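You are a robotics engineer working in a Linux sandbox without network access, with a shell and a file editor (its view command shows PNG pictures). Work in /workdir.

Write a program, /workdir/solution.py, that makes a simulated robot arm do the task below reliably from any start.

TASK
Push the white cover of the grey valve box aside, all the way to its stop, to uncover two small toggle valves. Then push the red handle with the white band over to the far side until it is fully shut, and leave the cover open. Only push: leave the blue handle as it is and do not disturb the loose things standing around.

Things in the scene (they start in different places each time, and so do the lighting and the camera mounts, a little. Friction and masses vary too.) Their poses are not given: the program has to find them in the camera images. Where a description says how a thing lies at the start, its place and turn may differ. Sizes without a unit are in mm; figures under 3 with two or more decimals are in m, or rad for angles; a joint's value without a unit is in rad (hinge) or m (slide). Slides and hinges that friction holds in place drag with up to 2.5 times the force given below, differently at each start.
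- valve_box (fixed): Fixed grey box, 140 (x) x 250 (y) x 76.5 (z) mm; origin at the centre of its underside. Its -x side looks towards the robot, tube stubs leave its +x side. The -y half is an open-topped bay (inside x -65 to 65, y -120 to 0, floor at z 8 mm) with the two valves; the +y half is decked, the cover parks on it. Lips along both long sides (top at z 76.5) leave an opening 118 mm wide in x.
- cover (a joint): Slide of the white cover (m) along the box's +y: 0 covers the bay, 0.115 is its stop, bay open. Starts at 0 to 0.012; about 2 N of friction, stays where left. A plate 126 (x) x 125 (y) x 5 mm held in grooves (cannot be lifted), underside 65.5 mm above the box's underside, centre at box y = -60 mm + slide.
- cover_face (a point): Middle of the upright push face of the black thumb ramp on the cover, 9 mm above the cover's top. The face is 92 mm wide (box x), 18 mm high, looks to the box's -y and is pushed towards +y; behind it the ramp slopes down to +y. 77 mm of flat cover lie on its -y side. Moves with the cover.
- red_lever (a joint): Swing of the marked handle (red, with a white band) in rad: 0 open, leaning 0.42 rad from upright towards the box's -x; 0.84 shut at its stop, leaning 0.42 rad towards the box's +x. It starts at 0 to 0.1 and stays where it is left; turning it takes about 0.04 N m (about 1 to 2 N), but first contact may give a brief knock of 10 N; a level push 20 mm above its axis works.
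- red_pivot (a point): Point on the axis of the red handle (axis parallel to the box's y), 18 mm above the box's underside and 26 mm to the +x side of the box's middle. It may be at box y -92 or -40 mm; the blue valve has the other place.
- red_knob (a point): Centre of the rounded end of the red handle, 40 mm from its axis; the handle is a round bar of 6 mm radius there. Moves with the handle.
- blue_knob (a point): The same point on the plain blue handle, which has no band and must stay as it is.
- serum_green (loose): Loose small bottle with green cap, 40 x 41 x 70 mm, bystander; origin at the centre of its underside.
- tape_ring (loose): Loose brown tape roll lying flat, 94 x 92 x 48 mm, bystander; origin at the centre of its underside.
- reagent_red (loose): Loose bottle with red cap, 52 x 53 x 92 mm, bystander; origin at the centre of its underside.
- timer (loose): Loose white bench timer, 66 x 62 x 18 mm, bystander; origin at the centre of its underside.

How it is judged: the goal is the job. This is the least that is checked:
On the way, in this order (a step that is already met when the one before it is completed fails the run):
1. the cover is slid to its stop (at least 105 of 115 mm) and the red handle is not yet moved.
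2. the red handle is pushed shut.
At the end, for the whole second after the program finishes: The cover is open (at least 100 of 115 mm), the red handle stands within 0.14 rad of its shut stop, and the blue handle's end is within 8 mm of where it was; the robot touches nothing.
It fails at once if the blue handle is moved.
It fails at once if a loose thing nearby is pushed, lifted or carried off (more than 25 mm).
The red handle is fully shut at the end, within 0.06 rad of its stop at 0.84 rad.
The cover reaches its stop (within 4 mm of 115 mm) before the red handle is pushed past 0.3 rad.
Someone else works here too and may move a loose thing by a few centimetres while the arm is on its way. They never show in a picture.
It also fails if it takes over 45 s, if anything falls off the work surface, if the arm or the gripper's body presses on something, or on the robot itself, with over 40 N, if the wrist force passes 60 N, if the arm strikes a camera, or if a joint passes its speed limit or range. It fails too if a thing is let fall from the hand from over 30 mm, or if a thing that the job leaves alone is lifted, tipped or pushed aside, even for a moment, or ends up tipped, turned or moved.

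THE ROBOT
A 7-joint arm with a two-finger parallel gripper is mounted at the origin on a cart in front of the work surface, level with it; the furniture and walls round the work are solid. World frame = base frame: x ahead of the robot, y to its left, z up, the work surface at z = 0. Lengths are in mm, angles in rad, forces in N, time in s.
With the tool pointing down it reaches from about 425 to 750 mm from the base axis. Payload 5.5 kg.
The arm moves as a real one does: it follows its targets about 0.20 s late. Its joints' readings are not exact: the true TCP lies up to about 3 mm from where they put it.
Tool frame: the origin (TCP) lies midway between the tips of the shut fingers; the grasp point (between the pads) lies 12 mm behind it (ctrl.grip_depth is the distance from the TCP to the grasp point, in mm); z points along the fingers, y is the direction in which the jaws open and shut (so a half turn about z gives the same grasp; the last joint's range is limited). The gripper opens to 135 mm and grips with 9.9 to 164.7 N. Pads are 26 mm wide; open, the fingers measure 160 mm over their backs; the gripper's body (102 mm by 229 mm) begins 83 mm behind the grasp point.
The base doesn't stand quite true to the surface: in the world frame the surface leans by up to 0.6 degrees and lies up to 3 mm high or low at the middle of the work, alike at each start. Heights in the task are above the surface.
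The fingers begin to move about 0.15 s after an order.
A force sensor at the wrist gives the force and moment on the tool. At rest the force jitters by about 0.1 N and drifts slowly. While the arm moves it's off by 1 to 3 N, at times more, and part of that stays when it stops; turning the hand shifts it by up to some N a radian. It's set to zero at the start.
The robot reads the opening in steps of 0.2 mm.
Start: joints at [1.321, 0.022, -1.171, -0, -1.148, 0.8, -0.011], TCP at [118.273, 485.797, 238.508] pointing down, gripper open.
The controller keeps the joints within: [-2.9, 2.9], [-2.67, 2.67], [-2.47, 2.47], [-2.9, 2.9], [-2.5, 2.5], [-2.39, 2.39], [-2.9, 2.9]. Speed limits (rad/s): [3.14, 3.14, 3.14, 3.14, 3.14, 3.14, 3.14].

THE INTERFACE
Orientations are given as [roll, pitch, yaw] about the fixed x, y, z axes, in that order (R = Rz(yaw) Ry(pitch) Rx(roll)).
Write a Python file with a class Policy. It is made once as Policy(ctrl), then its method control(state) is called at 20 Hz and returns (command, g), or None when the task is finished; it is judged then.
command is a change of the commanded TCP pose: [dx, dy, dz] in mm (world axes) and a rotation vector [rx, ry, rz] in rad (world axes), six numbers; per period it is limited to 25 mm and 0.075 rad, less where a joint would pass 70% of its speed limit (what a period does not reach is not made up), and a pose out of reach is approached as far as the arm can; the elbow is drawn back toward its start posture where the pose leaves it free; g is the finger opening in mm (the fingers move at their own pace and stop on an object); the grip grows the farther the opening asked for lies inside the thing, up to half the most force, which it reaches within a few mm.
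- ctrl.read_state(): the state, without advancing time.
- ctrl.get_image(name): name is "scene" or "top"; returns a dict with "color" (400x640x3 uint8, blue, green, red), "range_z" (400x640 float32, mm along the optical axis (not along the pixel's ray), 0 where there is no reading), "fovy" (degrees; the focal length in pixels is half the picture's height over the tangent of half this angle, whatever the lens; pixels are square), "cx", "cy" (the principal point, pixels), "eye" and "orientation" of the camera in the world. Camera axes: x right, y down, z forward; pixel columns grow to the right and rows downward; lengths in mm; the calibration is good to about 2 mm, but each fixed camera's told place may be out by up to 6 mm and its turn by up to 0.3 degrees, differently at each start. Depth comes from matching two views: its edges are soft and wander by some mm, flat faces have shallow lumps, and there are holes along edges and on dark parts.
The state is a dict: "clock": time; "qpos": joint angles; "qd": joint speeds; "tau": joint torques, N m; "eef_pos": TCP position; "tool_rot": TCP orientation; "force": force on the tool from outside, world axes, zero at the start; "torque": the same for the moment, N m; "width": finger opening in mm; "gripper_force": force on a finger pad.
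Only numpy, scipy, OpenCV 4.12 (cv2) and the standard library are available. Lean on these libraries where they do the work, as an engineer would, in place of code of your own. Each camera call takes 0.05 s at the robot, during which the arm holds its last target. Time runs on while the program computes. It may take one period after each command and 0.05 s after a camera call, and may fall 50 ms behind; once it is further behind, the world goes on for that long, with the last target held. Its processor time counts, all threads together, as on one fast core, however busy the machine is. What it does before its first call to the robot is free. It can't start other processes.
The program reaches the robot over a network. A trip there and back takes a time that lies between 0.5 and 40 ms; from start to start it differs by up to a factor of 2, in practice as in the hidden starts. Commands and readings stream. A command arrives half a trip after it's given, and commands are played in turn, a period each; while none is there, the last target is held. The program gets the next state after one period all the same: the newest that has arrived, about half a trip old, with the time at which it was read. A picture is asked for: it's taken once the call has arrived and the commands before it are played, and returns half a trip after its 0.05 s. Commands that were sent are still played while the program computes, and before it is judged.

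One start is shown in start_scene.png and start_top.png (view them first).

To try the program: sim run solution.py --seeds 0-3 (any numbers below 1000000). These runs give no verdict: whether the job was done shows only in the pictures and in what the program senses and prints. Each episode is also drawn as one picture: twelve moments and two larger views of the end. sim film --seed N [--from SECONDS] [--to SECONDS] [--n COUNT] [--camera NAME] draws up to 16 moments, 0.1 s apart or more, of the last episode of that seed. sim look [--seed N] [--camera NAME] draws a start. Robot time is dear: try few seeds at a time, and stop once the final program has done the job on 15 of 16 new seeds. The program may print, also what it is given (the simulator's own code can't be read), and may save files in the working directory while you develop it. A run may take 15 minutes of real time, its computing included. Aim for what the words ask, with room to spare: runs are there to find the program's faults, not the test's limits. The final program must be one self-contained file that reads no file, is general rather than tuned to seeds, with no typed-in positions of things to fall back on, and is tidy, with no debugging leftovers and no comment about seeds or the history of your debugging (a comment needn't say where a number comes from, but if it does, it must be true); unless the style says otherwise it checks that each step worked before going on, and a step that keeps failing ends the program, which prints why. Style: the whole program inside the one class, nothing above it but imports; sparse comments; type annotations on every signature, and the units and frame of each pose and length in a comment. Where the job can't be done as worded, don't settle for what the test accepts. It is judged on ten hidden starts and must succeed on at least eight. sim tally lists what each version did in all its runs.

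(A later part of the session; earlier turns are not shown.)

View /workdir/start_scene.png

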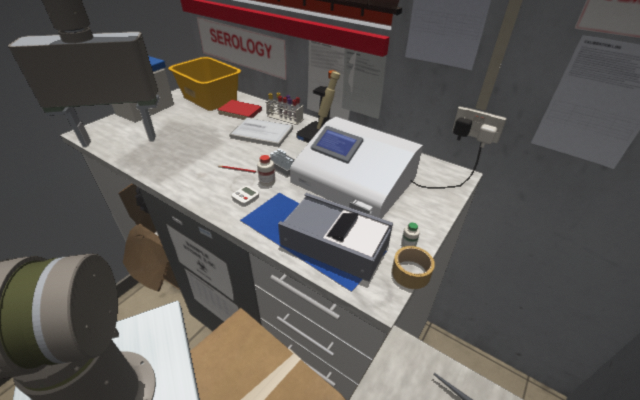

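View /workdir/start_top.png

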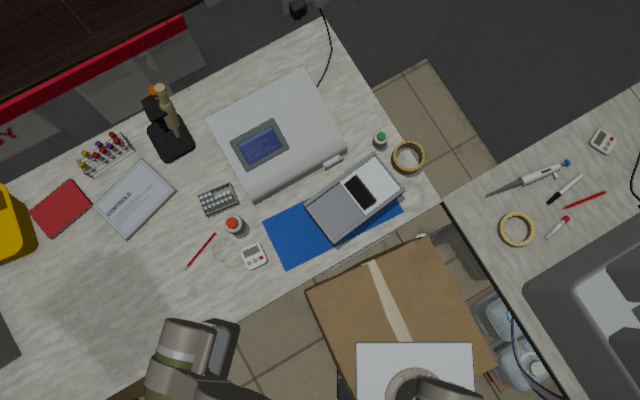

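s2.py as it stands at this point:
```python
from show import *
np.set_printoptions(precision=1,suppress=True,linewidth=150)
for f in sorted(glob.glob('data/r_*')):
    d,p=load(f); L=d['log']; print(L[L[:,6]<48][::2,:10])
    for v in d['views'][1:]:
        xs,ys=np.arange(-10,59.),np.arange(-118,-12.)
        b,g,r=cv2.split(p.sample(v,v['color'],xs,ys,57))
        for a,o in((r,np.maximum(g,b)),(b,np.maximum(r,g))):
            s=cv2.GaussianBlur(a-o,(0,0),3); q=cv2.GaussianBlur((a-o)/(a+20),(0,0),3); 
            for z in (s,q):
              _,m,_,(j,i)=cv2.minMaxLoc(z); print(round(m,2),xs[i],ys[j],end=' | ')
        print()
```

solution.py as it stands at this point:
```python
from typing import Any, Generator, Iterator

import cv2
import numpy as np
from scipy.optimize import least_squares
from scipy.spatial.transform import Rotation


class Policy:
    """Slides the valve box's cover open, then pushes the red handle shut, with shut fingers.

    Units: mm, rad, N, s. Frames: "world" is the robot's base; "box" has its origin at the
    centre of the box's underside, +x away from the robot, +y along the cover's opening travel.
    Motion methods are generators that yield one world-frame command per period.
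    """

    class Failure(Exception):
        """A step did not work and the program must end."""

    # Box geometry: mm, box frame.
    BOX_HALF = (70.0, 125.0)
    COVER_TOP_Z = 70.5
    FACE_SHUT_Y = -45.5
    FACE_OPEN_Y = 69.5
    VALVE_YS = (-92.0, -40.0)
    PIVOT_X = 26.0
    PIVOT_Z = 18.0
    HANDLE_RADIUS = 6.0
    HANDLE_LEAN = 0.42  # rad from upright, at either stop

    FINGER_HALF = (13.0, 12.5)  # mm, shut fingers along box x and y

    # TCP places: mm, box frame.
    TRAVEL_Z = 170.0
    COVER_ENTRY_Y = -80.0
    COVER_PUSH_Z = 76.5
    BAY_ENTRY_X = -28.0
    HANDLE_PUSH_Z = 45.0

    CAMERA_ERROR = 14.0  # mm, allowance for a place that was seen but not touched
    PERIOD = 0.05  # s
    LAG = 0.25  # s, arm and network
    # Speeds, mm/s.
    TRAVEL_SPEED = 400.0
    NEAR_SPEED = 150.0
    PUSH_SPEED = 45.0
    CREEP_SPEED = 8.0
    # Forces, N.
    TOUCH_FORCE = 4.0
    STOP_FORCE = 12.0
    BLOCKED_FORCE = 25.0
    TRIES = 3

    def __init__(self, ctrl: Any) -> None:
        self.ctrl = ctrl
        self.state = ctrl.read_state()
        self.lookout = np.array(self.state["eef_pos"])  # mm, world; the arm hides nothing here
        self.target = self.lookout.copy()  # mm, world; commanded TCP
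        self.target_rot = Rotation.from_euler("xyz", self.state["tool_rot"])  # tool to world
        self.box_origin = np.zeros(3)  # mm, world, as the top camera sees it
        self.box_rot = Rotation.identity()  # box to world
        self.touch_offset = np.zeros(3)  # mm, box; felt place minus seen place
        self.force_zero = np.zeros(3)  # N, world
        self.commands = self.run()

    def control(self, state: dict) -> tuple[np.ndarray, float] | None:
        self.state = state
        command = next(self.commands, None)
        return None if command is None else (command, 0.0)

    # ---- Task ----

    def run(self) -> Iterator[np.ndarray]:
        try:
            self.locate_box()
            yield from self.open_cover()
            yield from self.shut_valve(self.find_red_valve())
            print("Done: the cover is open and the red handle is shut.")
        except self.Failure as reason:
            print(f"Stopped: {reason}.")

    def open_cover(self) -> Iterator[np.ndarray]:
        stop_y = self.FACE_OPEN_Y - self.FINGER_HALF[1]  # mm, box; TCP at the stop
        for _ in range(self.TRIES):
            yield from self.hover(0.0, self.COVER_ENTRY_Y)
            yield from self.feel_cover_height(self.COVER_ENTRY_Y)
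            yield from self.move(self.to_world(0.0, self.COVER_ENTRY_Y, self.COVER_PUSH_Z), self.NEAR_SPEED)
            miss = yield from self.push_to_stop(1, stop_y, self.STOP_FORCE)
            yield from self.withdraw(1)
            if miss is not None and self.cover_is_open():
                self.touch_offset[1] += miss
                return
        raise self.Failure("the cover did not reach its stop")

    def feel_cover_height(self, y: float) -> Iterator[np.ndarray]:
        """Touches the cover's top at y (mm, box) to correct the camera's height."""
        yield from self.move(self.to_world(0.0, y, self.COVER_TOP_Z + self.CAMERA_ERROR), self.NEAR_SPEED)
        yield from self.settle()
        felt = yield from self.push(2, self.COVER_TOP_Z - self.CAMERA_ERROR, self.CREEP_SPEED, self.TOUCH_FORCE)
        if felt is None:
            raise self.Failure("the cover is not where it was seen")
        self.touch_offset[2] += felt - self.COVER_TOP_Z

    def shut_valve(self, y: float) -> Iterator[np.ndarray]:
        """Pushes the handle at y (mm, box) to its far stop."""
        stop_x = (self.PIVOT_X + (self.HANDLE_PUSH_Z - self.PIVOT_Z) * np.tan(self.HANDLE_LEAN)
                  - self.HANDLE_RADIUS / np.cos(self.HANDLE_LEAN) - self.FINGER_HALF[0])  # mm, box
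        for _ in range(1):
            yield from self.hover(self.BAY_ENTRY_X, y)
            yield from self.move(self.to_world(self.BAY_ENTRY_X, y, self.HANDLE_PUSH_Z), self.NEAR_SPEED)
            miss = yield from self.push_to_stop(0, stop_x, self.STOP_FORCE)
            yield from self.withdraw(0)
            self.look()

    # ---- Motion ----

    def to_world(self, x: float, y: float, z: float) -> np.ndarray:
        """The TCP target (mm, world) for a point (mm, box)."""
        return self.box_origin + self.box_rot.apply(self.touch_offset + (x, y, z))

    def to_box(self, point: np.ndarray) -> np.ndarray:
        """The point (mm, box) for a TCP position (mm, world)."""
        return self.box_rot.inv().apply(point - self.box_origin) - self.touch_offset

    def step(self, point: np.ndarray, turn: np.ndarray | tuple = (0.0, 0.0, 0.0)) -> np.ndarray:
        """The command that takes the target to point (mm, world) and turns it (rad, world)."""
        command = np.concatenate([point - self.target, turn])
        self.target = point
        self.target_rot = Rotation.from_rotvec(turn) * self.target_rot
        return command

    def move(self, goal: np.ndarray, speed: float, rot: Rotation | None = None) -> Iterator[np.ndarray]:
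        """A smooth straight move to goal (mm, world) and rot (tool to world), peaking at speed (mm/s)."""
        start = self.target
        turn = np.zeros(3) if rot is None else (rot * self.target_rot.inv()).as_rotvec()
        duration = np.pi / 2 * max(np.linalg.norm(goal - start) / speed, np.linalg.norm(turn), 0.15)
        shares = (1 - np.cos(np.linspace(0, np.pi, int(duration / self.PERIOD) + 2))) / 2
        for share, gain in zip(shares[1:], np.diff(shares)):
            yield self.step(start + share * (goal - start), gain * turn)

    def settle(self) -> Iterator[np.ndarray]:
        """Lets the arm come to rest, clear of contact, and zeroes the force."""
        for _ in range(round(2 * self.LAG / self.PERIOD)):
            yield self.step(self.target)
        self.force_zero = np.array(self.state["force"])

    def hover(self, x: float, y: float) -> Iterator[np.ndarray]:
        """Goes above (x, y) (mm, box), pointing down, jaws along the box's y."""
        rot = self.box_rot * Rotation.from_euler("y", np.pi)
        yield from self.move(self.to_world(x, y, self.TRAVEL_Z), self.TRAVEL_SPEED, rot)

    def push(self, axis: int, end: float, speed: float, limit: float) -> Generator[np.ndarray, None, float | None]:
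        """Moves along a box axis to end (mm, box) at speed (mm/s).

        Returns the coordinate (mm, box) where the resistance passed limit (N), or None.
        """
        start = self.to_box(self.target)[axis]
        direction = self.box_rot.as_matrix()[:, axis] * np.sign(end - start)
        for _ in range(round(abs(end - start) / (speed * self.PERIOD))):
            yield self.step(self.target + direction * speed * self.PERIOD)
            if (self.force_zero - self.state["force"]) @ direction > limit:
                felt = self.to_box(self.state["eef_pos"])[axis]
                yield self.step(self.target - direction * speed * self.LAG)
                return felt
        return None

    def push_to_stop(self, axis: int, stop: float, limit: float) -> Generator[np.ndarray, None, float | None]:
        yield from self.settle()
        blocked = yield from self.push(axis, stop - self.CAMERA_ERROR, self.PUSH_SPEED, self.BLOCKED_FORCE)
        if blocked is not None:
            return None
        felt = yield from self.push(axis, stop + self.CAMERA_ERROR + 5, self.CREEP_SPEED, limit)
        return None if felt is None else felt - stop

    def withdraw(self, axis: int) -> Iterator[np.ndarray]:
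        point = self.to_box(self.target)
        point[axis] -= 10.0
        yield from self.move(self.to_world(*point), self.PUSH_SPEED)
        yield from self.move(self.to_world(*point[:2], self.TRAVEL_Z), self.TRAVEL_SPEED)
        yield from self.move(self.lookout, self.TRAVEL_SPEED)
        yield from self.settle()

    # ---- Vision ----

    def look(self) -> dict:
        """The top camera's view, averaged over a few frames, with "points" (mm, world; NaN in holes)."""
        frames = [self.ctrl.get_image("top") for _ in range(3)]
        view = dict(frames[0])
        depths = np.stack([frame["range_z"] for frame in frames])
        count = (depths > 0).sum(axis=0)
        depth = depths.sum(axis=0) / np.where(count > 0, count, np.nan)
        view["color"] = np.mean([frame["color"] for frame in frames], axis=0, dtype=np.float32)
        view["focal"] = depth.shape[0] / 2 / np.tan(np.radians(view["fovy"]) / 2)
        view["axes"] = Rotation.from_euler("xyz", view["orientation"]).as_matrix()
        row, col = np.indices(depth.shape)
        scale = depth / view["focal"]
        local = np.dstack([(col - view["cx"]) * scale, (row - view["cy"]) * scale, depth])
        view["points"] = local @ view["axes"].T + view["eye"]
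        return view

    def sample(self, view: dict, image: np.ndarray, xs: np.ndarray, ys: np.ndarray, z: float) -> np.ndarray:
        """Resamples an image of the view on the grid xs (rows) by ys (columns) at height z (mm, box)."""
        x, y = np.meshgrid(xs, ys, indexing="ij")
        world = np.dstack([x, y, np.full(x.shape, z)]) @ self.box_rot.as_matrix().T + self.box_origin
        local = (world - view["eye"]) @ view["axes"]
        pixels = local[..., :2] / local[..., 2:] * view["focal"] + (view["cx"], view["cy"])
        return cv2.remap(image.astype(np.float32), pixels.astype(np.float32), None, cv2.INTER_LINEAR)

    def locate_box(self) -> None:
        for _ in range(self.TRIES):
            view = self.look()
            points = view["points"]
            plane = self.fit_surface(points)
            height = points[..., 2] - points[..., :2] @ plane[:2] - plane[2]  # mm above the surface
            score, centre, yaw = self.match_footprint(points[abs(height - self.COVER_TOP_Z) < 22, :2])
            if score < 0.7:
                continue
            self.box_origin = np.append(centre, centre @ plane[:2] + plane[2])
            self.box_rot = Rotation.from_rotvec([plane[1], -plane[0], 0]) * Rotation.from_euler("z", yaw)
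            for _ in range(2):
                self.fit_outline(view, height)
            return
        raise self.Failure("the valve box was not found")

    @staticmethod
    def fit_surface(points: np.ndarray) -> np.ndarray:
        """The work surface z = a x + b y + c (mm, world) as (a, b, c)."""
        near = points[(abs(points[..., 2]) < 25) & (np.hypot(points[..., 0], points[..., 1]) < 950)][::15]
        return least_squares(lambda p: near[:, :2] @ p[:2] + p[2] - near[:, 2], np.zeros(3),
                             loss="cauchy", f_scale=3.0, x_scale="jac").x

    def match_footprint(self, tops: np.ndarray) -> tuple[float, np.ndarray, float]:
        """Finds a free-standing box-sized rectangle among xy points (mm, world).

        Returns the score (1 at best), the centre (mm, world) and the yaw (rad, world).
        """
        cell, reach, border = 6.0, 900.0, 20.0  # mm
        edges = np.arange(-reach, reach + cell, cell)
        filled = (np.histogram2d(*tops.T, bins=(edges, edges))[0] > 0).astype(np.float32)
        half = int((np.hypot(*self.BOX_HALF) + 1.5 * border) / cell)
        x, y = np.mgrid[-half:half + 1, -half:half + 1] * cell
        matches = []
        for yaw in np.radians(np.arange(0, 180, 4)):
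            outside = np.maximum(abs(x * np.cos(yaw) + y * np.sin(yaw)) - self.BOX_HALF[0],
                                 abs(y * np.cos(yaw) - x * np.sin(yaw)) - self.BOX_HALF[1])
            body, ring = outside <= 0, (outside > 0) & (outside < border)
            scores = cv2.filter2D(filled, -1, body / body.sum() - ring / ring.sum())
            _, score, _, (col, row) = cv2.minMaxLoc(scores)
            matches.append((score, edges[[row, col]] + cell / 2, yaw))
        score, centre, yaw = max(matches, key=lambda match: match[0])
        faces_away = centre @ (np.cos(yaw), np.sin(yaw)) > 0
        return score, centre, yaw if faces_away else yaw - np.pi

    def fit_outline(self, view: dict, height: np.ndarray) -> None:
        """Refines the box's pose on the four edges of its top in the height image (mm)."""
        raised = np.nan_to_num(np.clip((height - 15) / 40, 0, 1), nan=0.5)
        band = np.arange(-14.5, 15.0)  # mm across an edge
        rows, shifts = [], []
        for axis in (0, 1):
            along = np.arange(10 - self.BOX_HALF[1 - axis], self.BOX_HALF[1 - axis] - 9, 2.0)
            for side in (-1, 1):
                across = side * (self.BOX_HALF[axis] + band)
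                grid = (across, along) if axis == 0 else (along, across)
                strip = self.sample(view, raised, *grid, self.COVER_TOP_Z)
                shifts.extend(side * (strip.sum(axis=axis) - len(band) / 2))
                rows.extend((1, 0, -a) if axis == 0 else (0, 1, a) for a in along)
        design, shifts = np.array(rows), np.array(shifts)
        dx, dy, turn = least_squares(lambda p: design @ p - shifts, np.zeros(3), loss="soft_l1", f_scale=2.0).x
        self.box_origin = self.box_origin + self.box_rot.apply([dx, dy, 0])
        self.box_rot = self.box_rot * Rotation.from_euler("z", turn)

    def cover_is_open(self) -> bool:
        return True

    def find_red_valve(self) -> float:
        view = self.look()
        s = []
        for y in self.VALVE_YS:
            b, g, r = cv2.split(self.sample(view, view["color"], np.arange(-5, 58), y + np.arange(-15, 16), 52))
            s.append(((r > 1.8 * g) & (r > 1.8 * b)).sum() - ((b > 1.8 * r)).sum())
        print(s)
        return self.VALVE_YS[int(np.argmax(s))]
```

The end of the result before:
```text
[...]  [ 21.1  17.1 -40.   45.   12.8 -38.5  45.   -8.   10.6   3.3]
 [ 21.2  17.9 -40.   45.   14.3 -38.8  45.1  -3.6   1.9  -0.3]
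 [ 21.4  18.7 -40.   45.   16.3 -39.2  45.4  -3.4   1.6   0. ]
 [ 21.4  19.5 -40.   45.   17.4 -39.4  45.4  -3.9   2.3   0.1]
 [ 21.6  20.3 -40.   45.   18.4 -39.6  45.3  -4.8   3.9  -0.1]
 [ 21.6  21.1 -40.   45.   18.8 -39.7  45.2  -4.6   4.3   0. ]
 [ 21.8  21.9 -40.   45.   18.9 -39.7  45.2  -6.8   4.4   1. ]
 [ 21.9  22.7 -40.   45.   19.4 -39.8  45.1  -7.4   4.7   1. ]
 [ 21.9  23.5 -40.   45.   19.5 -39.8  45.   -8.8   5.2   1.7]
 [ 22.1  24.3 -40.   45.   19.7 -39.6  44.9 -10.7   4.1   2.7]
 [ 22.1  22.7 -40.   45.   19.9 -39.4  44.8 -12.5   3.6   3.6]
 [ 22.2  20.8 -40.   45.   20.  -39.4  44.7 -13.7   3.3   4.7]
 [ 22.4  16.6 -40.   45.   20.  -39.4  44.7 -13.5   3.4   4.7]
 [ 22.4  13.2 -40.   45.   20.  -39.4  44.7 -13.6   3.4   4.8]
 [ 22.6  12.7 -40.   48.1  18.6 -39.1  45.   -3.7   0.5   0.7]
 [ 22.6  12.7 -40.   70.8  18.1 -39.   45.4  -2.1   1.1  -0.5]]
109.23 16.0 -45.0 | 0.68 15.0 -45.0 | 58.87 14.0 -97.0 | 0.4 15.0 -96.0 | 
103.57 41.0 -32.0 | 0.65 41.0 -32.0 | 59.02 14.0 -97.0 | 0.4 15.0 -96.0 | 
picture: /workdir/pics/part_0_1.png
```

```bash
cd /workdir; cat > edit.py <<'E'
s=open('solution.py').read()
vis=s[s.index('    # ---- Vision ----'):s.index('    def cover_is_open')]
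vis=vis.replace('''                self.fit_outline(view, height)
            return
        raise self.Failure("the valve box was not found")''','''                self.fit_outline(view, height)
            if abs(self.cover_slide(view)) < 25:
                return
        raise self.Failure("the valve box with its closed cover was not found")''').replace('score < 0.7','score < 0.6')
head='''from typing import Any, Generator, Iterator

import cv2
import numpy as np
from numpy.typing import ArrayLike
from scipy.optimize import least_squares
from scipy.spatial.transform import Rotation


class Policy:
    """Slides the valve box's cover open, then pushes the red handle shut, with shut fingers.

    The top camera finds the box; light touches on the box take out the camera's error.
    Units: mm, rad, N, s. Frames: "world" is the robot's base; "box" has its origin at the
    centre of the box's underside, +x away from the robot, +y along the cover's opening travel.
    Motion methods are generators that yield one world-frame command per period.
    """

    class Failure(Exception):
        """A step did not work and the program must end."""

    # Box geometry: mm, box frame.
    BOX_HALF = (70.0, 125.0)
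    NEAR_LIP_X = -59.0
    COVER_TOP_Z = 70.5
    COVER_TRAVEL = 115.0
    FACE_CLOSED_Y = -45.5
    VALVE_YS = (-92.0, -40.0)
    PIVOT_X = 26.0
    PIVOT_Z = 18.0
    HANDLE_LENGTH = 40.0
    HANDLE_RADIUS = 6.0
    HANDLE_LEAN = 0.42  # rad from upright, at either stop
    MAX_HEADING = 0.6  # rad from the box's x; the widest push that the bay has room for

    FINGER_HALF = (12.5, 13.0)  # mm, shut fingers along the box's x and y

    # TCP places: mm, box frame.
    TRAVEL_Z = 150.0
    COVER_ENTRY = (0.0, -80.0)
    COVER_PUSH_Z = 76.5
    BAY_ENTRY = (-28.0, -66.0)
    HANDLE_PUSH_Z = 45.0

    # Allowances, mm.
    SEEN_ERROR = 15.0
    FELT_ERROR = 5.0
    BACK_OFF = 8.0
    # Times, s.
    PERIOD = 0.05
    LAG = 0.25
    # Speeds, mm/s.
    TRAVEL_SPEED = 400.0
    NEAR_SPEED = 150.0
    COVER_SPEED = 45.0
    HANDLE_SPEED = 20.0
    CREEP_SPEED = 8.0
    TURN_SPEED = 1.4  # rad/s
    # Forces, N.
    TOUCH_FORCE = 4.0
    STOP_FORCE = 12.0
    BLOCKED_FORCE = 20.0
    TRIES = 2

    def __init__(self, ctrl: Any) -> None:
        self.ctrl = ctrl
        self.state = ctrl.read_state()
        self.lookout = np.array(self.state["eef_pos"])  # mm, world; leaves the box in view
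        self.lookout_rot = Rotation.from_euler("xyz", self.state["tool_rot"])  # tool to world
        self.target = self.lookout  # mm, world; commanded TCP
        self.target_rot = self.lookout_rot  # tool to world
        self.box_origin = np.zeros(3)  # mm, world, as the top camera sees it
        self.box_rot = Rotation.identity()  # box to world
        self.touch_offset = np.zeros(3)  # mm, box; felt place minus seen place
        self.force_zero = np.zeros(3)  # N, world
        self.commands = self.run()

    def control(self, state: dict) -> tuple[np.ndarray, float] | None:
        self.state = state
        command = next(self.commands, None)
        return None if command is None else (command, 0.0)

    # ---- Task ----

    def run(self) -> Iterator[np.ndarray]:
        try:
            self.locate_box()
            yield from self.open_cover()
            yield from self.shut_valve()
            print("Done: the cover is open and the red handle is shut.")
        except self.Failure as reason:
            print(f"Stopped: {reason}.")
            if not np.allclose(self.target, self.lookout):
                yield from self.leave()

    def open_cover(self) -> Iterator[np.ndarray]:
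        # TCP places: mm, box.
        top = np.array([*self.COVER_ENTRY, self.COVER_TOP_Z])
        stop_y = self.FACE_CLOSED_Y + self.COVER_TRAVEL - self.FINGER_HALF[1]
        stop = np.array([self.COVER_ENTRY[0], stop_y, self.COVER_PUSH_Z])
        for _ in range(self.TRIES):
            yield from self.enter(top + (0, 0, self.SEEN_ERROR))
            yield from self.feel(top, 2, "the cover's top")
            yield from self.move(self.to_world((*self.COVER_ENTRY, self.COVER_PUSH_Z)), self.NEAR_SPEED)
            felt = yield from self.push_to_stop(stop, self.COVER_SPEED, self.SEEN_ERROR)
            yield from self.leave()
            if felt is not None and self.cover_is_open(self.look()):
                self.touch_offset[1] += felt[1] - stop_y
                return
        raise self.Failure("the cover did not reach its stop")

    def shut_valve(self) -> Iterator[np.ndarray]:
        pivot, swing, blue = self.find_valves()
        # TCP places: mm, box. The finger's back meets the knob first and the bar last.
        lip = np.array([self.NEAR_LIP_X + self.FINGER_HALF[0], self.BAY_ENTRY[1], self.HANDLE_PUSH_Z])
        upright = np.array([pivot[0] - self.HANDLE_RADIUS - self.FINGER_HALF[0], pivot[1], self.HANDLE_PUSH_Z])
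        knob_throw = self.HANDLE_LENGTH * np.sin(self.HANDLE_LEAN)  # mm from upright
        bar_throw = (self.HANDLE_PUSH_Z - self.PIVOT_Z) * np.tan(self.HANDLE_LEAN)  # mm from upright
        start = upright - knob_throw * np.append(swing, 0) - (self.FELT_ERROR, 0, 0)
        stop = upright + bar_throw * np.append(swing, 0)
        for _ in range(self.TRIES):
            yield from self.enter((*self.BAY_ENTRY, self.HANDLE_PUSH_Z))
            yield from self.feel(lip, 0, "the box's near lip")
            yield from self.move(self.to_world((self.BAY_ENTRY[0], *start[1:])), self.NEAR_SPEED / 2)
            yield from self.move(self.to_world(start), self.NEAR_SPEED / 2)
            felt = yield from self.push_to_stop(stop, self.HANDLE_SPEED, self.FELT_ERROR)
            yield from self.leave()
            view = self.look()
            if np.linalg.norm(self.find_knob(view, "blue") - blue) > self.FELT_ERROR:
                raise self.Failure("the blue handle has moved")
            if not self.cover_is_open(view):
                raise self.Failure("the cover did not stay open")
            if felt is not None and (self.find_knob(view, "red") - pivot) @ swing > knob_throw - self.FELT_ERROR:
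                return
        raise self.Failure("the red handle did not reach its stop")

    # ---- Motion ----

    def to_world(self, point: ArrayLike) -> np.ndarray:
        """The TCP position (mm, world) for a point (mm, box)."""
        return self.box_origin + self.box_rot.apply(self.touch_offset + point)

    def to_box(self, position: np.ndarray) -> np.ndarray:
        """The point (mm, box) for a TCP position (mm, world)."""
        return self.box_rot.inv().apply(position - self.box_origin) - self.touch_offset

    def step(self, position: np.ndarray, turn: ArrayLike = (0.0, 0.0, 0.0)) -> np.ndarray:
        """The command that takes the target to position (mm, world) and turns it (rad, world)."""
        command = np.concatenate([position - self.target, turn])
        self.target = position
        self.target_rot = Rotation.from_rotvec(turn) * self.target_rot
        return command

    def move(self, goal: np.ndarray, speed: float, rot: Rotation | None = None) -> Iterator[np.ndarray]:
        """A smooth straight move to goal (mm, world) and rot (tool to world), peaking at speed (mm/s)."""
        start = self.target
        turn = np.zeros(3) if rot is None else (rot * self.target_rot.inv()).as_rotvec()
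        duration = np.pi / 2 * max(np.linalg.norm(goal - start) / speed, np.linalg.norm(turn) / self.TURN_SPEED)
        shares = (1 - np.cos(np.linspace(0, np.pi, int(duration / self.PERIOD) + 3))) / 2
        for share, gain in zip(shares[1:], np.diff(shares)):
            yield self.step(start + share * (goal - start), gain * turn)

    def settle(self) -> Iterator[np.ndarray]:
        """Lets the arm come to rest, clear of contact, and zeroes the force."""
        for _ in range(round(2 * self.LAG / self.PERIOD)):
            yield self.step(self.target)
        self.force_zero = np.array(self.state["force"])

    def enter(self, point: ArrayLike) -> Iterator[np.ndarray]:
        """Comes straight down on point (mm, box), jaws along the box's x."""
        rot = self.box_rot * Rotation.from_euler("xz", [np.pi, np.pi / 2])
        yield from self.move(self.to_world((*point[:2], self.TRAVEL_Z)), self.TRAVEL_SPEED, rot)
        yield from self.move(self.to_world(point), self.NEAR_SPEED)

    def leave(self) -> Iterator[np.ndarray]:
        above = (*self.to_box(self.target)[:2], self.TRAVEL_Z)  # mm, box
        yield from self.move(self.to_world(above), self.TRAVEL_SPEED / 2)
        yield from self.move(self.lookout, self.TRAVEL_SPEED, self.lookout_rot)

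    def push(self, goal: np.ndarray, speed: float, limit: float) -> Generator[np.ndarray, None, np.ndarray | None]:
        """Moves towards goal (mm, box) at speed (mm/s), backing off if resisted by over limit (N).

        Returns the TCP's place (mm, box) at that resistance, or None if there was none.
        """
        path = self.to_world(goal) - self.target  # mm, world
        direction = path / np.linalg.norm(path)
        for _ in range(round(np.linalg.norm(path) / (speed * self.PERIOD))):
            yield self.step(self.target + direction * speed * self.PERIOD)
            if (self.force_zero - self.state["force"]) @ direction > limit:
                felt = self.to_box(self.state["eef_pos"])
                yield self.step(self.target - direction * speed * self.LAG)
                yield from self.move(self.target - direction * self.BACK_OFF, self.COVER_SPEED)
                return felt
        return None

    def feel(self, point: np.ndarray, axis: int, name: str) -> Iterator[np.ndarray]:
        """Creeps down a box axis to a touch expected at point (mm, box), and corrects that axis."""
        beyond = point - np.eye(3)[axis] * (self.SEEN_ERROR + self.FELT_ERROR)  # mm, box
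        for _ in range(self.TRIES):
            yield from self.settle()
            felt = yield from self.push(beyond, self.CREEP_SPEED, self.TOUCH_FORCE)
            if felt is None:
                break
            if abs(felt[axis] - point[axis]) < self.SEEN_ERROR:
                self.touch_offset[axis] += felt[axis] - point[axis]
                return
        raise self.Failure(f"{name} was not felt where it was seen")

    def push_to_stop(self, stop: np.ndarray, speed: float,
                     margin: float) -> Generator[np.ndarray, None, np.ndarray | None]:
        """Pushes at speed (mm/s), then creeps onto a stop expected within margin (mm) of stop (mm, box).

        Returns the TCP's place (mm, box) at the stop, or None if blocked early or never stopped.
        """
        yield from self.settle()
        path = stop - self.to_box(self.target)  # mm, box
        direction = path / np.linalg.norm(path)
        if (yield from self.push(stop - direction * margin, speed, self.BLOCKED_FORCE)) is not None:
            return None
        beyond = stop + direction * (margin + self.BACK_OFF)  # mm, box; covers the arm's lag and give
        return (yield from self.push(beyond, self.CREEP_SPEED, self.STOP_FORCE))

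'''
tail='''    def cover_slide(self, view: dict) -> float:
        """The cover's slide (mm, along the box's y), from the step from white plate to black ramp."""
        window = 30  # mm
        ys = np.arange(-self.BOX_HALF[1], self.BOX_HALF[1])
        strip = self.sample(view, view["color"], np.arange(-35.0, 36.0), ys, self.COVER_PUSH_Z)
        fall = np.correlate(strip.mean(axis=(0, 2)), np.repeat([1.0, -1.0], window))
        return ys[fall.argmax() + window] - self.FACE_CLOSED_Y

    def cover_is_open(self, view: dict) -> bool:
        return self.cover_slide(view) > self.COVER_TRAVEL - 8  # mm; the ramp's shadow shifts the step

    def find_knob(self, view: dict, colour: str) -> np.ndarray:
        """The xy (mm, box) of the end of the "red" or "blue" handle."""
        xs = np.arange(-5.0, -self.NEAR_LIP_X, 0.5)
        ys = np.arange(self.VALVE_YS[0] - 22, self.VALVE_YS[1] + 22, 0.5)
        knob_z = self.PIVOT_Z + self.HANDLE_LENGTH * np.cos(self.HANDLE_LEAN)
        blue, green, red = cv2.split(self.sample(view, view["color"], xs, ys, knob_z))
        own, other = (red, blue) if colour == "red" else (blue, red)
        excess = own - np.maximum(green, other) - abs(green - other) * (colour == "red")  # brass is not red
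        _, strength, _, (col, row) = cv2.minMaxLoc(cv2.GaussianBlur(excess, (0, 0), 6))
        if strength < 15:
            raise self.Failure(f"the {colour} handle is not in sight")
        return np.array([xs[row], ys[col]])

    def find_valves(self) -> tuple[np.ndarray, np.ndarray, np.ndarray]:
        """The red pivot's xy (mm, box), its unit swing direction (box) and the blue knob's xy (mm, box)."""
        view = self.look()
        knobs = np.array([self.find_knob(view, "red"), self.find_knob(view, "blue")])
        ys = self.VALVE_YS if knobs[0, 1] < knobs[1, 1] else self.VALVE_YS[::-1]
        pivots = np.array([(self.PIVOT_X, y) for y in ys])
        if np.linalg.norm(pivots - knobs, axis=1).max() > 25:
            raise self.Failure("the handles are not at the valves' places")
        # The valves can sit turned in the box; the open handles' lean shows by how much.
        dx, dy = (pivots - knobs).sum(axis=0)
        heading = np.clip(np.arctan2(dy, dx), -self.MAX_HEADING, self.MAX_HEADING)
        return pivots[0], np.array([np.cos(heading), np.sin(heading)]), knobs[1]
'''
open('solution.py','w').write(head+vis+tail)
d=open('devtail.py').read()
a=d.index('    def push'); b=d.index('    def control')
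d=d[:a]+'''    def push(s,goal,speed,limit):
        n=len(s.log); r=yield from super().push(goal,speed,limit)
        print('t %.1f push'%s.state['clock'],goal.round(1),speed,'->',None if r is None else r.round(1),'fmax',abs(np.array(s.log[n:])[:,7:10]).max(0).round(1)); return r
    def find_knob(s,v,c):
        r=super().find_knob(v,c); print(c,r,end=' '); return r
    def cover_slide(s,v):
        r=super().cover_slide(v); print('slide',r,end=' '); return r
    def find_valves(s):
        r=super().find_valves(); print('heading',np.degrees(np.arcsin(r[1][1])).round()); return r
'''+d[b:]
open('devtail.py','w').write(d)
E
python3 edit.py; rm data/r_*; cat solution.py devtail.py > dev.py; sim run dev.py --seeds 2-5; sed -i 's/L\[L\[:,6\]<48\]\[::2/L[(L[:,6]<50)\&(L[:,4]>-32)\&(abs(L[:,5]+66)>10)][::3/' s2.py; python3 s2.py
```

```text
seed 2: ran (33.4 s, 0.28 s of it while the program computed)
  peaks (forces smoothed over 0.04 s; joint_speed as a share of its limit): {'wrist_N': 18.01, 'joint_speed': 0.25}
  printed:
    slide 2.5 t 6.8 push [  0.  -80.   50.5] 8.0 -> [  0.3 -79.8  70.5] fmax [ 2.1  1.4 11.7]
    t 10.1 push [ 0.  41.5 76.5] 45.0 -> None fmax [1.4 5.6 2.4]
    t 12.8 push [-0.  79.5 76.5] 8.0 -> [-0.1 57.3 77.1] fmax [ 4.5 17.8  2.3]
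    slide 109.5 red [ 16. -49.] blue [  17. -100.] heading 34.0
    t 23.8 push [-66.5 -66.   45. ] 8.0 -> [-48.1 -65.9  45.6] fmax [8.2 5.9 4.1]
    t 26.6 push [ 13.1 -35.6  45. ] 20.0 -> None fmax [4.6 1.9 5. ]
    t 28.5 push [ 28.8 -26.8  45. ] 8.0 -> [ 19.6 -31.8  45.1] fmax [11.3  8.1  3.4]
    blue [  17. -100.] slide 109.5 red [ 43.  -35.5] Done: the cover is open and the red handle is shut.
    data/r_299729.pkl box [544.4 170.4   6. ] [-0.3  0.1 40.7] off [-1.6  0.8 -0. ]
seed 3: ran (31.42 s, 0.29 s of it while the program computed)
  peaks (forces smoothed over 0.04 s; joint_speed as a share of its limit): {'wrist_N': 18.7, 'joint_speed': 0.26}
  printed:
    slide 4.5 t 6.5 push [  0.  -80.   50.5] 8.0 -> [  0.  -80.3  71.7] fmax [ 2.   1.9 12. ]
    t 9.8 push [-0.  41.5 76.5] 45.0 -> None fmax [3.4 4.  2.1]
    t 12.7 push [ 0.  79.5 76.5] 8.0 -> [ 0.4 59.7 77.1] fmax [ 5.9 17.9  3.4]
    slide 113.5 red [ 15.5 -47.5] blue [ 16.  -99.5] heading 34.0
    t 22.2 push [-66.5 -66.   45. ] 8.0 -> [-41.  -66.   45.6] fmax [9.7 5.8 2.9]
    t 25.1 push [ 13.1 -35.6  45. ] 20.0 -> None fmax [2.6 1.  2.8]
    t 26.8 push [ 28.8 -26.8  45. ] 8.0 -> [ 20.1 -31.4  45.3] fmax [11.8 10.   2. ]
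    blue [ 16.  -99.5] slide 113.5 red [ 41. -35.] Done: the cover is open and the red handle is shut.
    data/r_314975.pkl box [506.6 175.    4.5] [-0.3  0.6 55.2] off [5.5 3.2 1.2]
seed 4: ran (30.32 s, 0.28 s of it while the program computed)
  peaks (forces smoothed over 0.04 s; joint_speed as a share of its limit): {'wrist_N': 15.51, 'joint_speed': 0.25}
  printed:
    slide 6.5 t 5.9 push [  0.  -80.   50.5] 8.0 -> [  0.3 -79.9  77. ] fmax [ 2.4  1.8 13.4]
    t 9.2 push [-0.  41.5 76.5] 45.0 -> None fmax [3.5 4.6 2.9]
    t 11.1 push [ 0.  79.5 76.5] 8.0 -> [-0.2 51.1 76.9] fmax [ 6.7 15.9  1.5]
    slide 113.5 red [ 16.5 -47.5] blue [  14.5 -100.5] heading 34.0
    t 21.0 push [-66.5 -66.   45. ] 8.0 -> [-41.1 -65.9  45.6] fmax [7.4 5.1 3.4]
    t 23.8 push [ 13.1 -35.6  45. ] 20.0 -> None fmax [4.2 2.4 4.8]
    t 25.5 push [ 28.8 -26.8  45. ] 8.0 -> [ 19.4 -31.7  45.2] fmax [10.5  9.8  3.9]
    blue [  14.5 -100.5] slide 113.5 red [ 41. -35.] Done: the cover is open and the red handle is shut.
    data/r_315621.pkl box [500.3 188.7  -0.7] [-0.2  0.4 45.3] off [ 5.4 -5.4  6.5]
seed 5: ran (32.0 s, 0.27 s of it while the program computed)
  peaks (forces smoothed over 0.04 s; joint_speed as a share of its limit): {'wrist_N': 14.71, 'joint_speed': 0.3}
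  printed:
    slide 10.5 t 6.1 push [  0.  -80.   50.5] 8.0 -> [  0.3 -79.9  74.6] fmax [ 2.8  1.1 13.5]
    t 9.4 push [-0.  41.5 76.5] 45.0 -> None fmax [1.7 5.2 1.4]
    t 12.0 push [ 0.  79.5 76.5] 8.0 -> [-0.1 56.3 77.1] fmax [ 2.3 14.2  2.4]
    slide 114.5 red [ 16.  -99.5] blue [ 15.5 -47. ] heading 34.0
    t 22.3 push [-66.5 -66.   45. ] 8.0 -> [-44.2 -65.9  45.6] fmax [7.5 4.4 5.2]
    t 25.5 push [ 13.1 -87.6  45. ] 20.0 -> None fmax [4.1 2.  4.6]
    t 27.2 push [ 28.8 -78.8  45. ] 8.0 -> [ 19.6 -83.8  45.1] fmax [10.4 10.3  3.8]
    blue [ 15.5 -47. ] slide 114.5 red [ 40.5 -86.5] Done: the cover is open and the red handle is shut.
    data/r_290065.pkl box [4.415e+02 3.380e+02 4.000e-01] [-0.3  0.4 48.2] off [ 2.3 -0.2  4.1]
seed 2 drawn, picture: /workdir/pics/film_12_2.png
seed 3 drawn, picture: /workdir/pics/film_12_3.png
seed 4 drawn, picture: /workdir/pics/film_12_4.png
seed 5 drawn, picture: /workdir/pics/film_12_5.png
4 run
[[  23.   -28.4 -100.    45.   -31.6  -87.1   45.5    0.     0.2   -0.6]
 [  23.1  -27.5 -101.2   45.   -29.3  -95.2   45.5   -0.1   -0.    -0.3]
 [  23.3  -21.  -101.2   45.   -27.9  -99.5   45.5   -0.4    0.2   -0.3]
 [  23.4  -13.  -101.2   45.   -24.8 -101.1   45.6   -0.4   -0.    -0.2]
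 [  23.6  -11.  -101.2   45.   -18.6 -103.4   45.6   -0.5    0.    -0.2]
 [  23.7  -11.  -101.2   45.   -13.4 -103.4   45.5   -0.1    0.3   -0.4]
 [  23.9  -11.  -101.2   45.   -11.6 -102.4   45.5   -0.     0.2   -0.3]
 [  24.   -11.  -101.2   45.   -11.  -101.8   45.5   -0.4    0.1   -0.2]
 [  24.2   -8.3  -99.7   45.   -10.8 -101.5   45.6   -0.2    0.     0.1]
 [  24.3   -5.7  -98.3   45.    -9.5 -100.8   45.5    0.2   -0.    -0.1]
 [  24.5   -3.1  -96.8   45.    -7.3  -99.5   45.6    0.2   -0.1   -0.3]
 [  24.6   -0.5  -95.3   45.    -5.   -98.1   45.6   -2.6   -2.     1.8]
 [  24.8    2.1  -93.8   45.    -3.   -96.5   45.7   -4.    -0.8    4.5]
 [  24.9    4.7  -92.4   45.    -0.   -95.    45.6   -3.9    0.1    4.2]
 [  25.1    7.3  -90.9   45.     3.   -93.6   45.6   -3.2    0.     3.6]
 [  25.2    9.9  -89.4   45.     5.8  -92.2   45.5   -2.9   -0.2    3.1]
 [  25.4   12.6  -88.    45.     8.4  -90.8   45.5   -2.9   -0.9    3.2]
 [  25.5   14.1  -87.1   45.    11.   -89.4   45.6   -2.9   -0.6    3.5]
 [  25.7   15.2  -86.5   45.    13.2  -88.1   45.6   -2.3   -0.6    3.4]
 [  25.8   16.2  -85.9   45.    14.4  -87.3   45.3   -2.6   -1.5    1.1]
 [  26.    17.3  -85.3   45.    15.5  -86.7   45.4   -2.5   -1.6    0.5]
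 [  26.1   18.3  -84.7   45.    16.6  -86.1   45.4   -2.5   -1.6   -0.1]
 [  26.3   19.4  -84.1   45.    17.6  -85.5   45.4   -2.4   -1.7   -0.6]
 [  26.4   20.4  -83.5   45.    18.5  -84.9   45.4   -3.6   -2.9   -0.8]
 [  26.6   21.4  -82.9   45.    18.9  -84.4   45.3   -5.6   -5.1   -0.2]
 [  26.7   22.5  -82.4   45.    19.3  -84.    45.2   -8.1   -7.5    0.1]
 [  26.9   20.8  -83.3   45.    19.7  -83.6   45.1  -10.    -9.8    0.7]
 [  27.    16.8  -85.5   45.    19.8  -83.5   45.1  -10.4  -10.3    0.8]
 [  27.2   14.1  -87.1   45.    19.8  -83.5   45.1  -10.4  -10.3    0.8]
 [  27.3   14.1  -87.1   52.    18.4  -83.8   45.    -3.    -3.6    1.2]
 [  27.5   14.1  -87.1   71.3   17.5  -84.4   47.4    0.5   -0.1   -0.3]]
115.94 16.0 -99.0 | 0.68 16.0 -98.0 | 59.92 15.0 -47.0 | 0.38 16.0 -46.0 | 
116.1 16.0 -99.0 | 0.68 16.0 -98.0 | 59.4 15.0 -47.0 | 0.38 16.0 -46.0 | 
113.92 40.0 -86.0 | 0.68 40.0 -86.0 | 59.68 15.0 -47.0 | 0.38 16.0 -46.0 | 
[[ 24.3 -26.  -49.2  45.  -30.7 -53.4  45.5  -0.1   0.3   0.4]
 [ 24.5 -18.  -49.2  45.  -27.7 -49.9  45.5  -0.4   0.2   0.3]
 [ 24.6 -11.5 -49.2  45.  -22.6 -49.2  45.6  -0.4  -0.1  -0. ]
 [ 24.8 -11.  -49.2  45.  -15.4 -49.1  45.6   0.3   0.    0. ]
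 [ 24.9 -11.  -49.2  45.  -11.7 -49.   45.5   0.1   0.1   0. ]
 [ 25.1 -11.  -49.2  45.  -10.9 -49.   45.5  -0.1  -0.1  -0.1]
 [ 25.2 -10.1 -48.7  45.  -10.7 -49.   45.5   0.    0.    0. ]
 [ 25.4  -7.5 -47.2  45.  -10.4 -48.9  45.5  -0.3  -0.1  -0.1]
 [ 25.5  -4.9 -45.8  45.   -8.7 -48.   45.6  -0.3  -0.    0.2]
 [ 25.7  -2.3 -44.3  45.   -6.6 -46.6  45.6  -3.   -1.9   2.6]
 [ 25.8   0.4 -42.8  45.   -4.4 -45.   45.7  -4.6  -0.9   5. ]
 [ 26.    3.  -41.4  45.   -1.5 -43.5  45.6  -4.   -0.1   4.3]
 [ 26.1   5.6 -39.9  45.    1.4 -42.1  45.5  -3.3   0.2   3.6]
 [ 26.3   8.2 -38.4  45.    4.2 -40.7  45.5  -3.    0.1   2.8]
 [ 26.4  10.8 -36.9  45.    6.9 -39.3  45.5  -2.3  -0.4   2.4]
 [ 26.6  13.4 -35.5  45.    9.4 -37.9  45.6  -2.9  -1.    2.9]
 [ 26.7  14.5 -34.9  45.   12.  -36.4  45.6  -2.5  -0.5   3.1]
 [ 26.9  15.5 -34.3  45.   13.9 -35.2  45.4  -2.4  -1.3   0.8]
 [ 27.   16.6 -33.7  45.   15.  -34.6  45.4  -2.3  -1.2   0.4]
 [ 27.2  17.6 -33.1  45.   16.1 -33.9  45.4  -2.2  -1.5  -0.2]
 [ 27.3  18.7 -32.5  45.   17.1 -33.3  45.4  -2.4  -1.6  -0.6]
 [ 27.5  19.7 -31.9  45.   18.1 -32.7  45.4  -2.9  -1.9  -0.7]
 [ 27.6  20.7 -31.3  45.   18.5 -32.6  45.4  -4.6  -2.6  -0.8]
 [ 27.8  21.8 -30.7  45.   19.  -32.1  45.3  -6.9  -5.1  -0.4]
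 [ 27.9  22.8 -30.2  45.   19.3 -32.   45.2  -8.5  -5.7  -0.2]
 [ 28.1  21.8 -30.7  45.   19.6 -31.8  45.1 -10.3  -7.3   0.4]
 [ 28.2  19.1 -32.3  45.   19.8 -31.7  45.1 -11.1  -8.    0.6]
 [ 28.4  15.2 -34.5  45.   19.8 -31.7  45.1 -11.1  -7.9   0.5]
 [ 28.5  14.8 -34.7  48.2  19.1 -32.2  44.8  -6.5  -4.6   1.8]
 [ 28.7  14.8 -34.7  63.8  18.3 -33.   45.7  -3.   -0.6  -2. ]]
103.07 16.0 -48.0 | 0.67 15.0 -48.0 | 60.52 17.0 -99.0 | 0.42 17.0 -98.0 | 
103.02 16.0 -48.0 | 0.67 15.0 -48.0 | 60.26 17.0 -99.0 | 0.41 17.0 -98.0 | 
97.86 42.0 -35.0 | 0.66 41.0 -35.0 | 60.29 17.0 -99.0 | 0.41 17.0 -98.0 | 
[[ 22.7 -27.5 -49.2  45.  -31.5 -55.9  45.7   0.2   0.2   0.3]
 [ 22.9 -21.  -49.2  45.  -27.7 -51.6  45.8   0.3   0.1  -0.1]
 [ 23.  -13.  -49.2  45.  -25.4 -48.8  45.3  -0.6   0.2  -0.5]
 [ 23.1 -11.  -49.2  45.  -18.3 -48.9  45.4   0.3  -0.2  -0.2]
 [ 23.3 -11.  -49.2  45.  -12.8 -49.1  45.4   0.5  -0.2  -0.2]
 [ 23.4 -11.  -49.2  45.  -11.2 -49.1  45.5   0.1   0.2  -0.2]
 [ 23.6 -11.  -49.2  45.  -10.9 -49.2  45.5   0.    0.1  -0.2]
 [ 23.8  -8.3 -47.7  45.  -10.8 -49.2  45.5  -0.2  -0.   -0. ]
 [ 23.9  -5.7 -46.3  45.   -9.5 -48.6  45.5  -0.4   0.3   0.2]
 [ 24.1  -3.1 -44.8  45.   -7.3 -47.2  45.6   0.1  -0.1   0.2]
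 [ 24.2  -0.5 -43.3  45.   -4.9 -45.8  45.6  -2.3  -1.    2.3]
 [ 24.4   2.1 -41.8  45.   -2.4 -44.3  45.7  -2.4  -0.2   2.7]
 [ 24.5   4.7 -40.4  45.    0.4 -42.8  45.6  -2.3   0.    2.6]
 [ 24.6   7.3 -38.9  45.    3.1 -41.4  45.5  -1.7  -0.3   2.1]
 [ 24.8   9.9 -37.4  45.    5.8 -40.   45.5  -1.6  -0.2   1.6]
 [ 24.9  12.6 -36.   45.    8.4 -38.6  45.5  -1.6  -0.6   1.6]
 [ 25.1  14.1 -35.1  45.   11.  -37.2  45.6  -1.3  -0.7   2. ]
 [ 25.2  15.2 -34.5  45.   13.3 -36.   45.6  -0.9  -1.1   1.2]
 [ 25.4  16.2 -33.9  45.   14.5 -35.   45.4  -1.2  -1.1   0.4]
 [ 25.6  17.3 -33.3  45.   15.6 -34.4  45.5  -1.1  -1.2   0. ]
 [ 25.7  18.3 -32.7  45.   16.6 -33.8  45.5  -1.5  -1.1  -0.1]
 [ 25.9  19.4 -32.1  45.   17.6 -33.2  45.5  -1.5  -1.1  -0.2]
 [ 26.   20.4 -31.5  45.   18.6 -32.6  45.5  -2.6  -1.8  -0.6]
 [ 26.1  21.4 -30.9  45.   19.2 -32.1  45.4  -5.2  -4.3  -0.5]
 [ 26.3  22.5 -30.4  45.   19.7 -31.7  45.3  -8.2  -6.8  -0.4]
 [ 26.4  20.8 -31.3  45.   20.2 -31.3  45.3 -11.   -9.6  -0.2]
 [ 26.6  16.8 -33.5  45.   20.4 -31.2  45.2 -11.6 -10.    0. ]
 [ 26.8  14.1 -35.1  45.   20.3 -31.2  45.2 -10.7  -9.    0. ]
 [ 26.9  14.1 -35.1  52.   19.3 -32.6  45.2  -5.5  -1.9   0.3]
 [ 27.1  14.1 -35.1  71.3  18.9 -33.7  46.4  -1.7   0.1  -1.2]]
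98.99 16.0 -47.0 | 0.64 16.0 -47.0 | 52.85 16.0 -99.0 | 0.39 17.0 -96.0 | 
99.02 15.0 -47.0 | 0.64 16.0 -47.0 | 52.75 16.0 -99.0 | 0.39 17.0 -96.0 | 
101.29 41.0 -35.0 | 0.67 40.0 -34.0 | 53.24 16.0 -99.0 | 0.4 17.0 -96.0 | 
[[ 21.5 -27.5 -49.2  45.  -32.  -55.4  45.5   0.1   0.8   0.1]
 [ 21.6 -21.  -49.2  45.  -28.6 -50.7  45.5  -0.1   0.3  -0.1]
 [ 21.8 -13.  -49.2  45.  -24.8 -49.4  45.6  -0.4   0.1   0.1]
 [ 21.9 -11.  -49.2  45.  -17.7 -49.3  45.6  -0.1   0.2   0.4]
 [ 22.1 -11.  -49.2  45.  -12.5 -49.2  45.5   0.3   0.   -0.1]
 [ 22.2 -11.  -49.2  45.  -11.1 -49.1  45.5   0.1   0.1  -0.1]
 [ 22.4 -11.  -49.2  45.  -10.8 -49.2  45.5   0.    0.1   0.1]
 [ 22.5  -8.3 -47.7  45.  -10.7 -49.2  45.6  -0.   -0.1   0. ]
 [ 22.7  -5.7 -46.3  45.   -9.3 -48.6  45.5  -0.3  -0.2  -0.2]
 [ 22.8  -3.1 -44.8  45.   -7.3 -47.2  45.6  -0.1  -0.1  -0.1]
 [ 23.   -0.5 -43.3  45.   -4.8 -45.8  45.6  -2.5  -2.4   2. ]
 [ 23.1   2.1 -41.8  45.   -2.7 -44.3  45.7  -4.2  -1.1   4.4]
 [ 23.3   4.7 -40.4  45.    0.1 -42.7  45.6  -3.8  -0.1   4.5]
 [ 23.4   7.3 -38.9  45.    3.  -41.3  45.5  -3.4  -0.1   3.8]
 [ 23.6   9.9 -37.4  45.    5.8 -39.9  45.5  -3.   -0.1   3.2]
 [ 23.7  12.6 -36.   45.    8.4 -38.5  45.5  -3.3  -0.8   3.4]
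 [ 23.9  14.1 -35.1  45.   11.  -37.1  45.6  -3.1  -0.5   3.9]
 [ 24.   15.2 -34.5  45.   13.3 -35.8  45.6  -2.3  -0.5   3.2]
 [ 24.2  16.2 -33.9  45.   14.7 -35.1  45.3  -2.6  -1.    0.8]
 [ 24.3  17.3 -33.3  45.   15.6 -34.4  45.4  -2.5  -1.7   0.1]
 [ 24.5  18.3 -32.7  45.   16.6 -33.8  45.4  -2.5  -1.7  -0.7]
 [ 24.6  19.4 -32.1  45.   17.7 -33.2  45.4  -2.5  -1.7  -0.6]
 [ 24.8  20.4 -31.5  45.   18.5 -32.6  45.4  -4.2  -3.4  -0.7]
 [ 24.9  21.4 -30.9  45.   19.  -32.1  45.3  -6.8  -5.8  -0.7]
 [ 25.1  20.4 -31.5  45.   19.4 -31.7  45.2  -9.2  -8.5  -0.3]
 [ 25.2  17.7 -33.1  45.   19.7 -31.4  45.2 -10.3  -9.7   0. ]
 [ 25.4  13.8 -35.3  45.   19.7 -31.4  45.2 -10.5  -9.7  -0.2]
 [ 25.5  13.4 -35.5  48.2  19.1 -32.2  45.   -6.7  -5.2   0.6]
 [ 25.7  13.4 -35.5  63.8  18.3 -33.1  45.9  -3.   -0.1  -1.9]]
114.28 16.0 -47.0 | 0.68 17.0 -46.0 | 59.81 14.0 -100.0 | 0.39 16.0 -97.0 | 
114.66 16.0 -47.0 | 0.68 17.0 -46.0 | 59.65 14.0 -100.0 | 0.39 16.0 -97.0 | 
113.98 41.0 -35.0 | 0.67 41.0 -35.0 | 59.95 14.0 -100.0 | 0.39 16.0 -97.0 |
```

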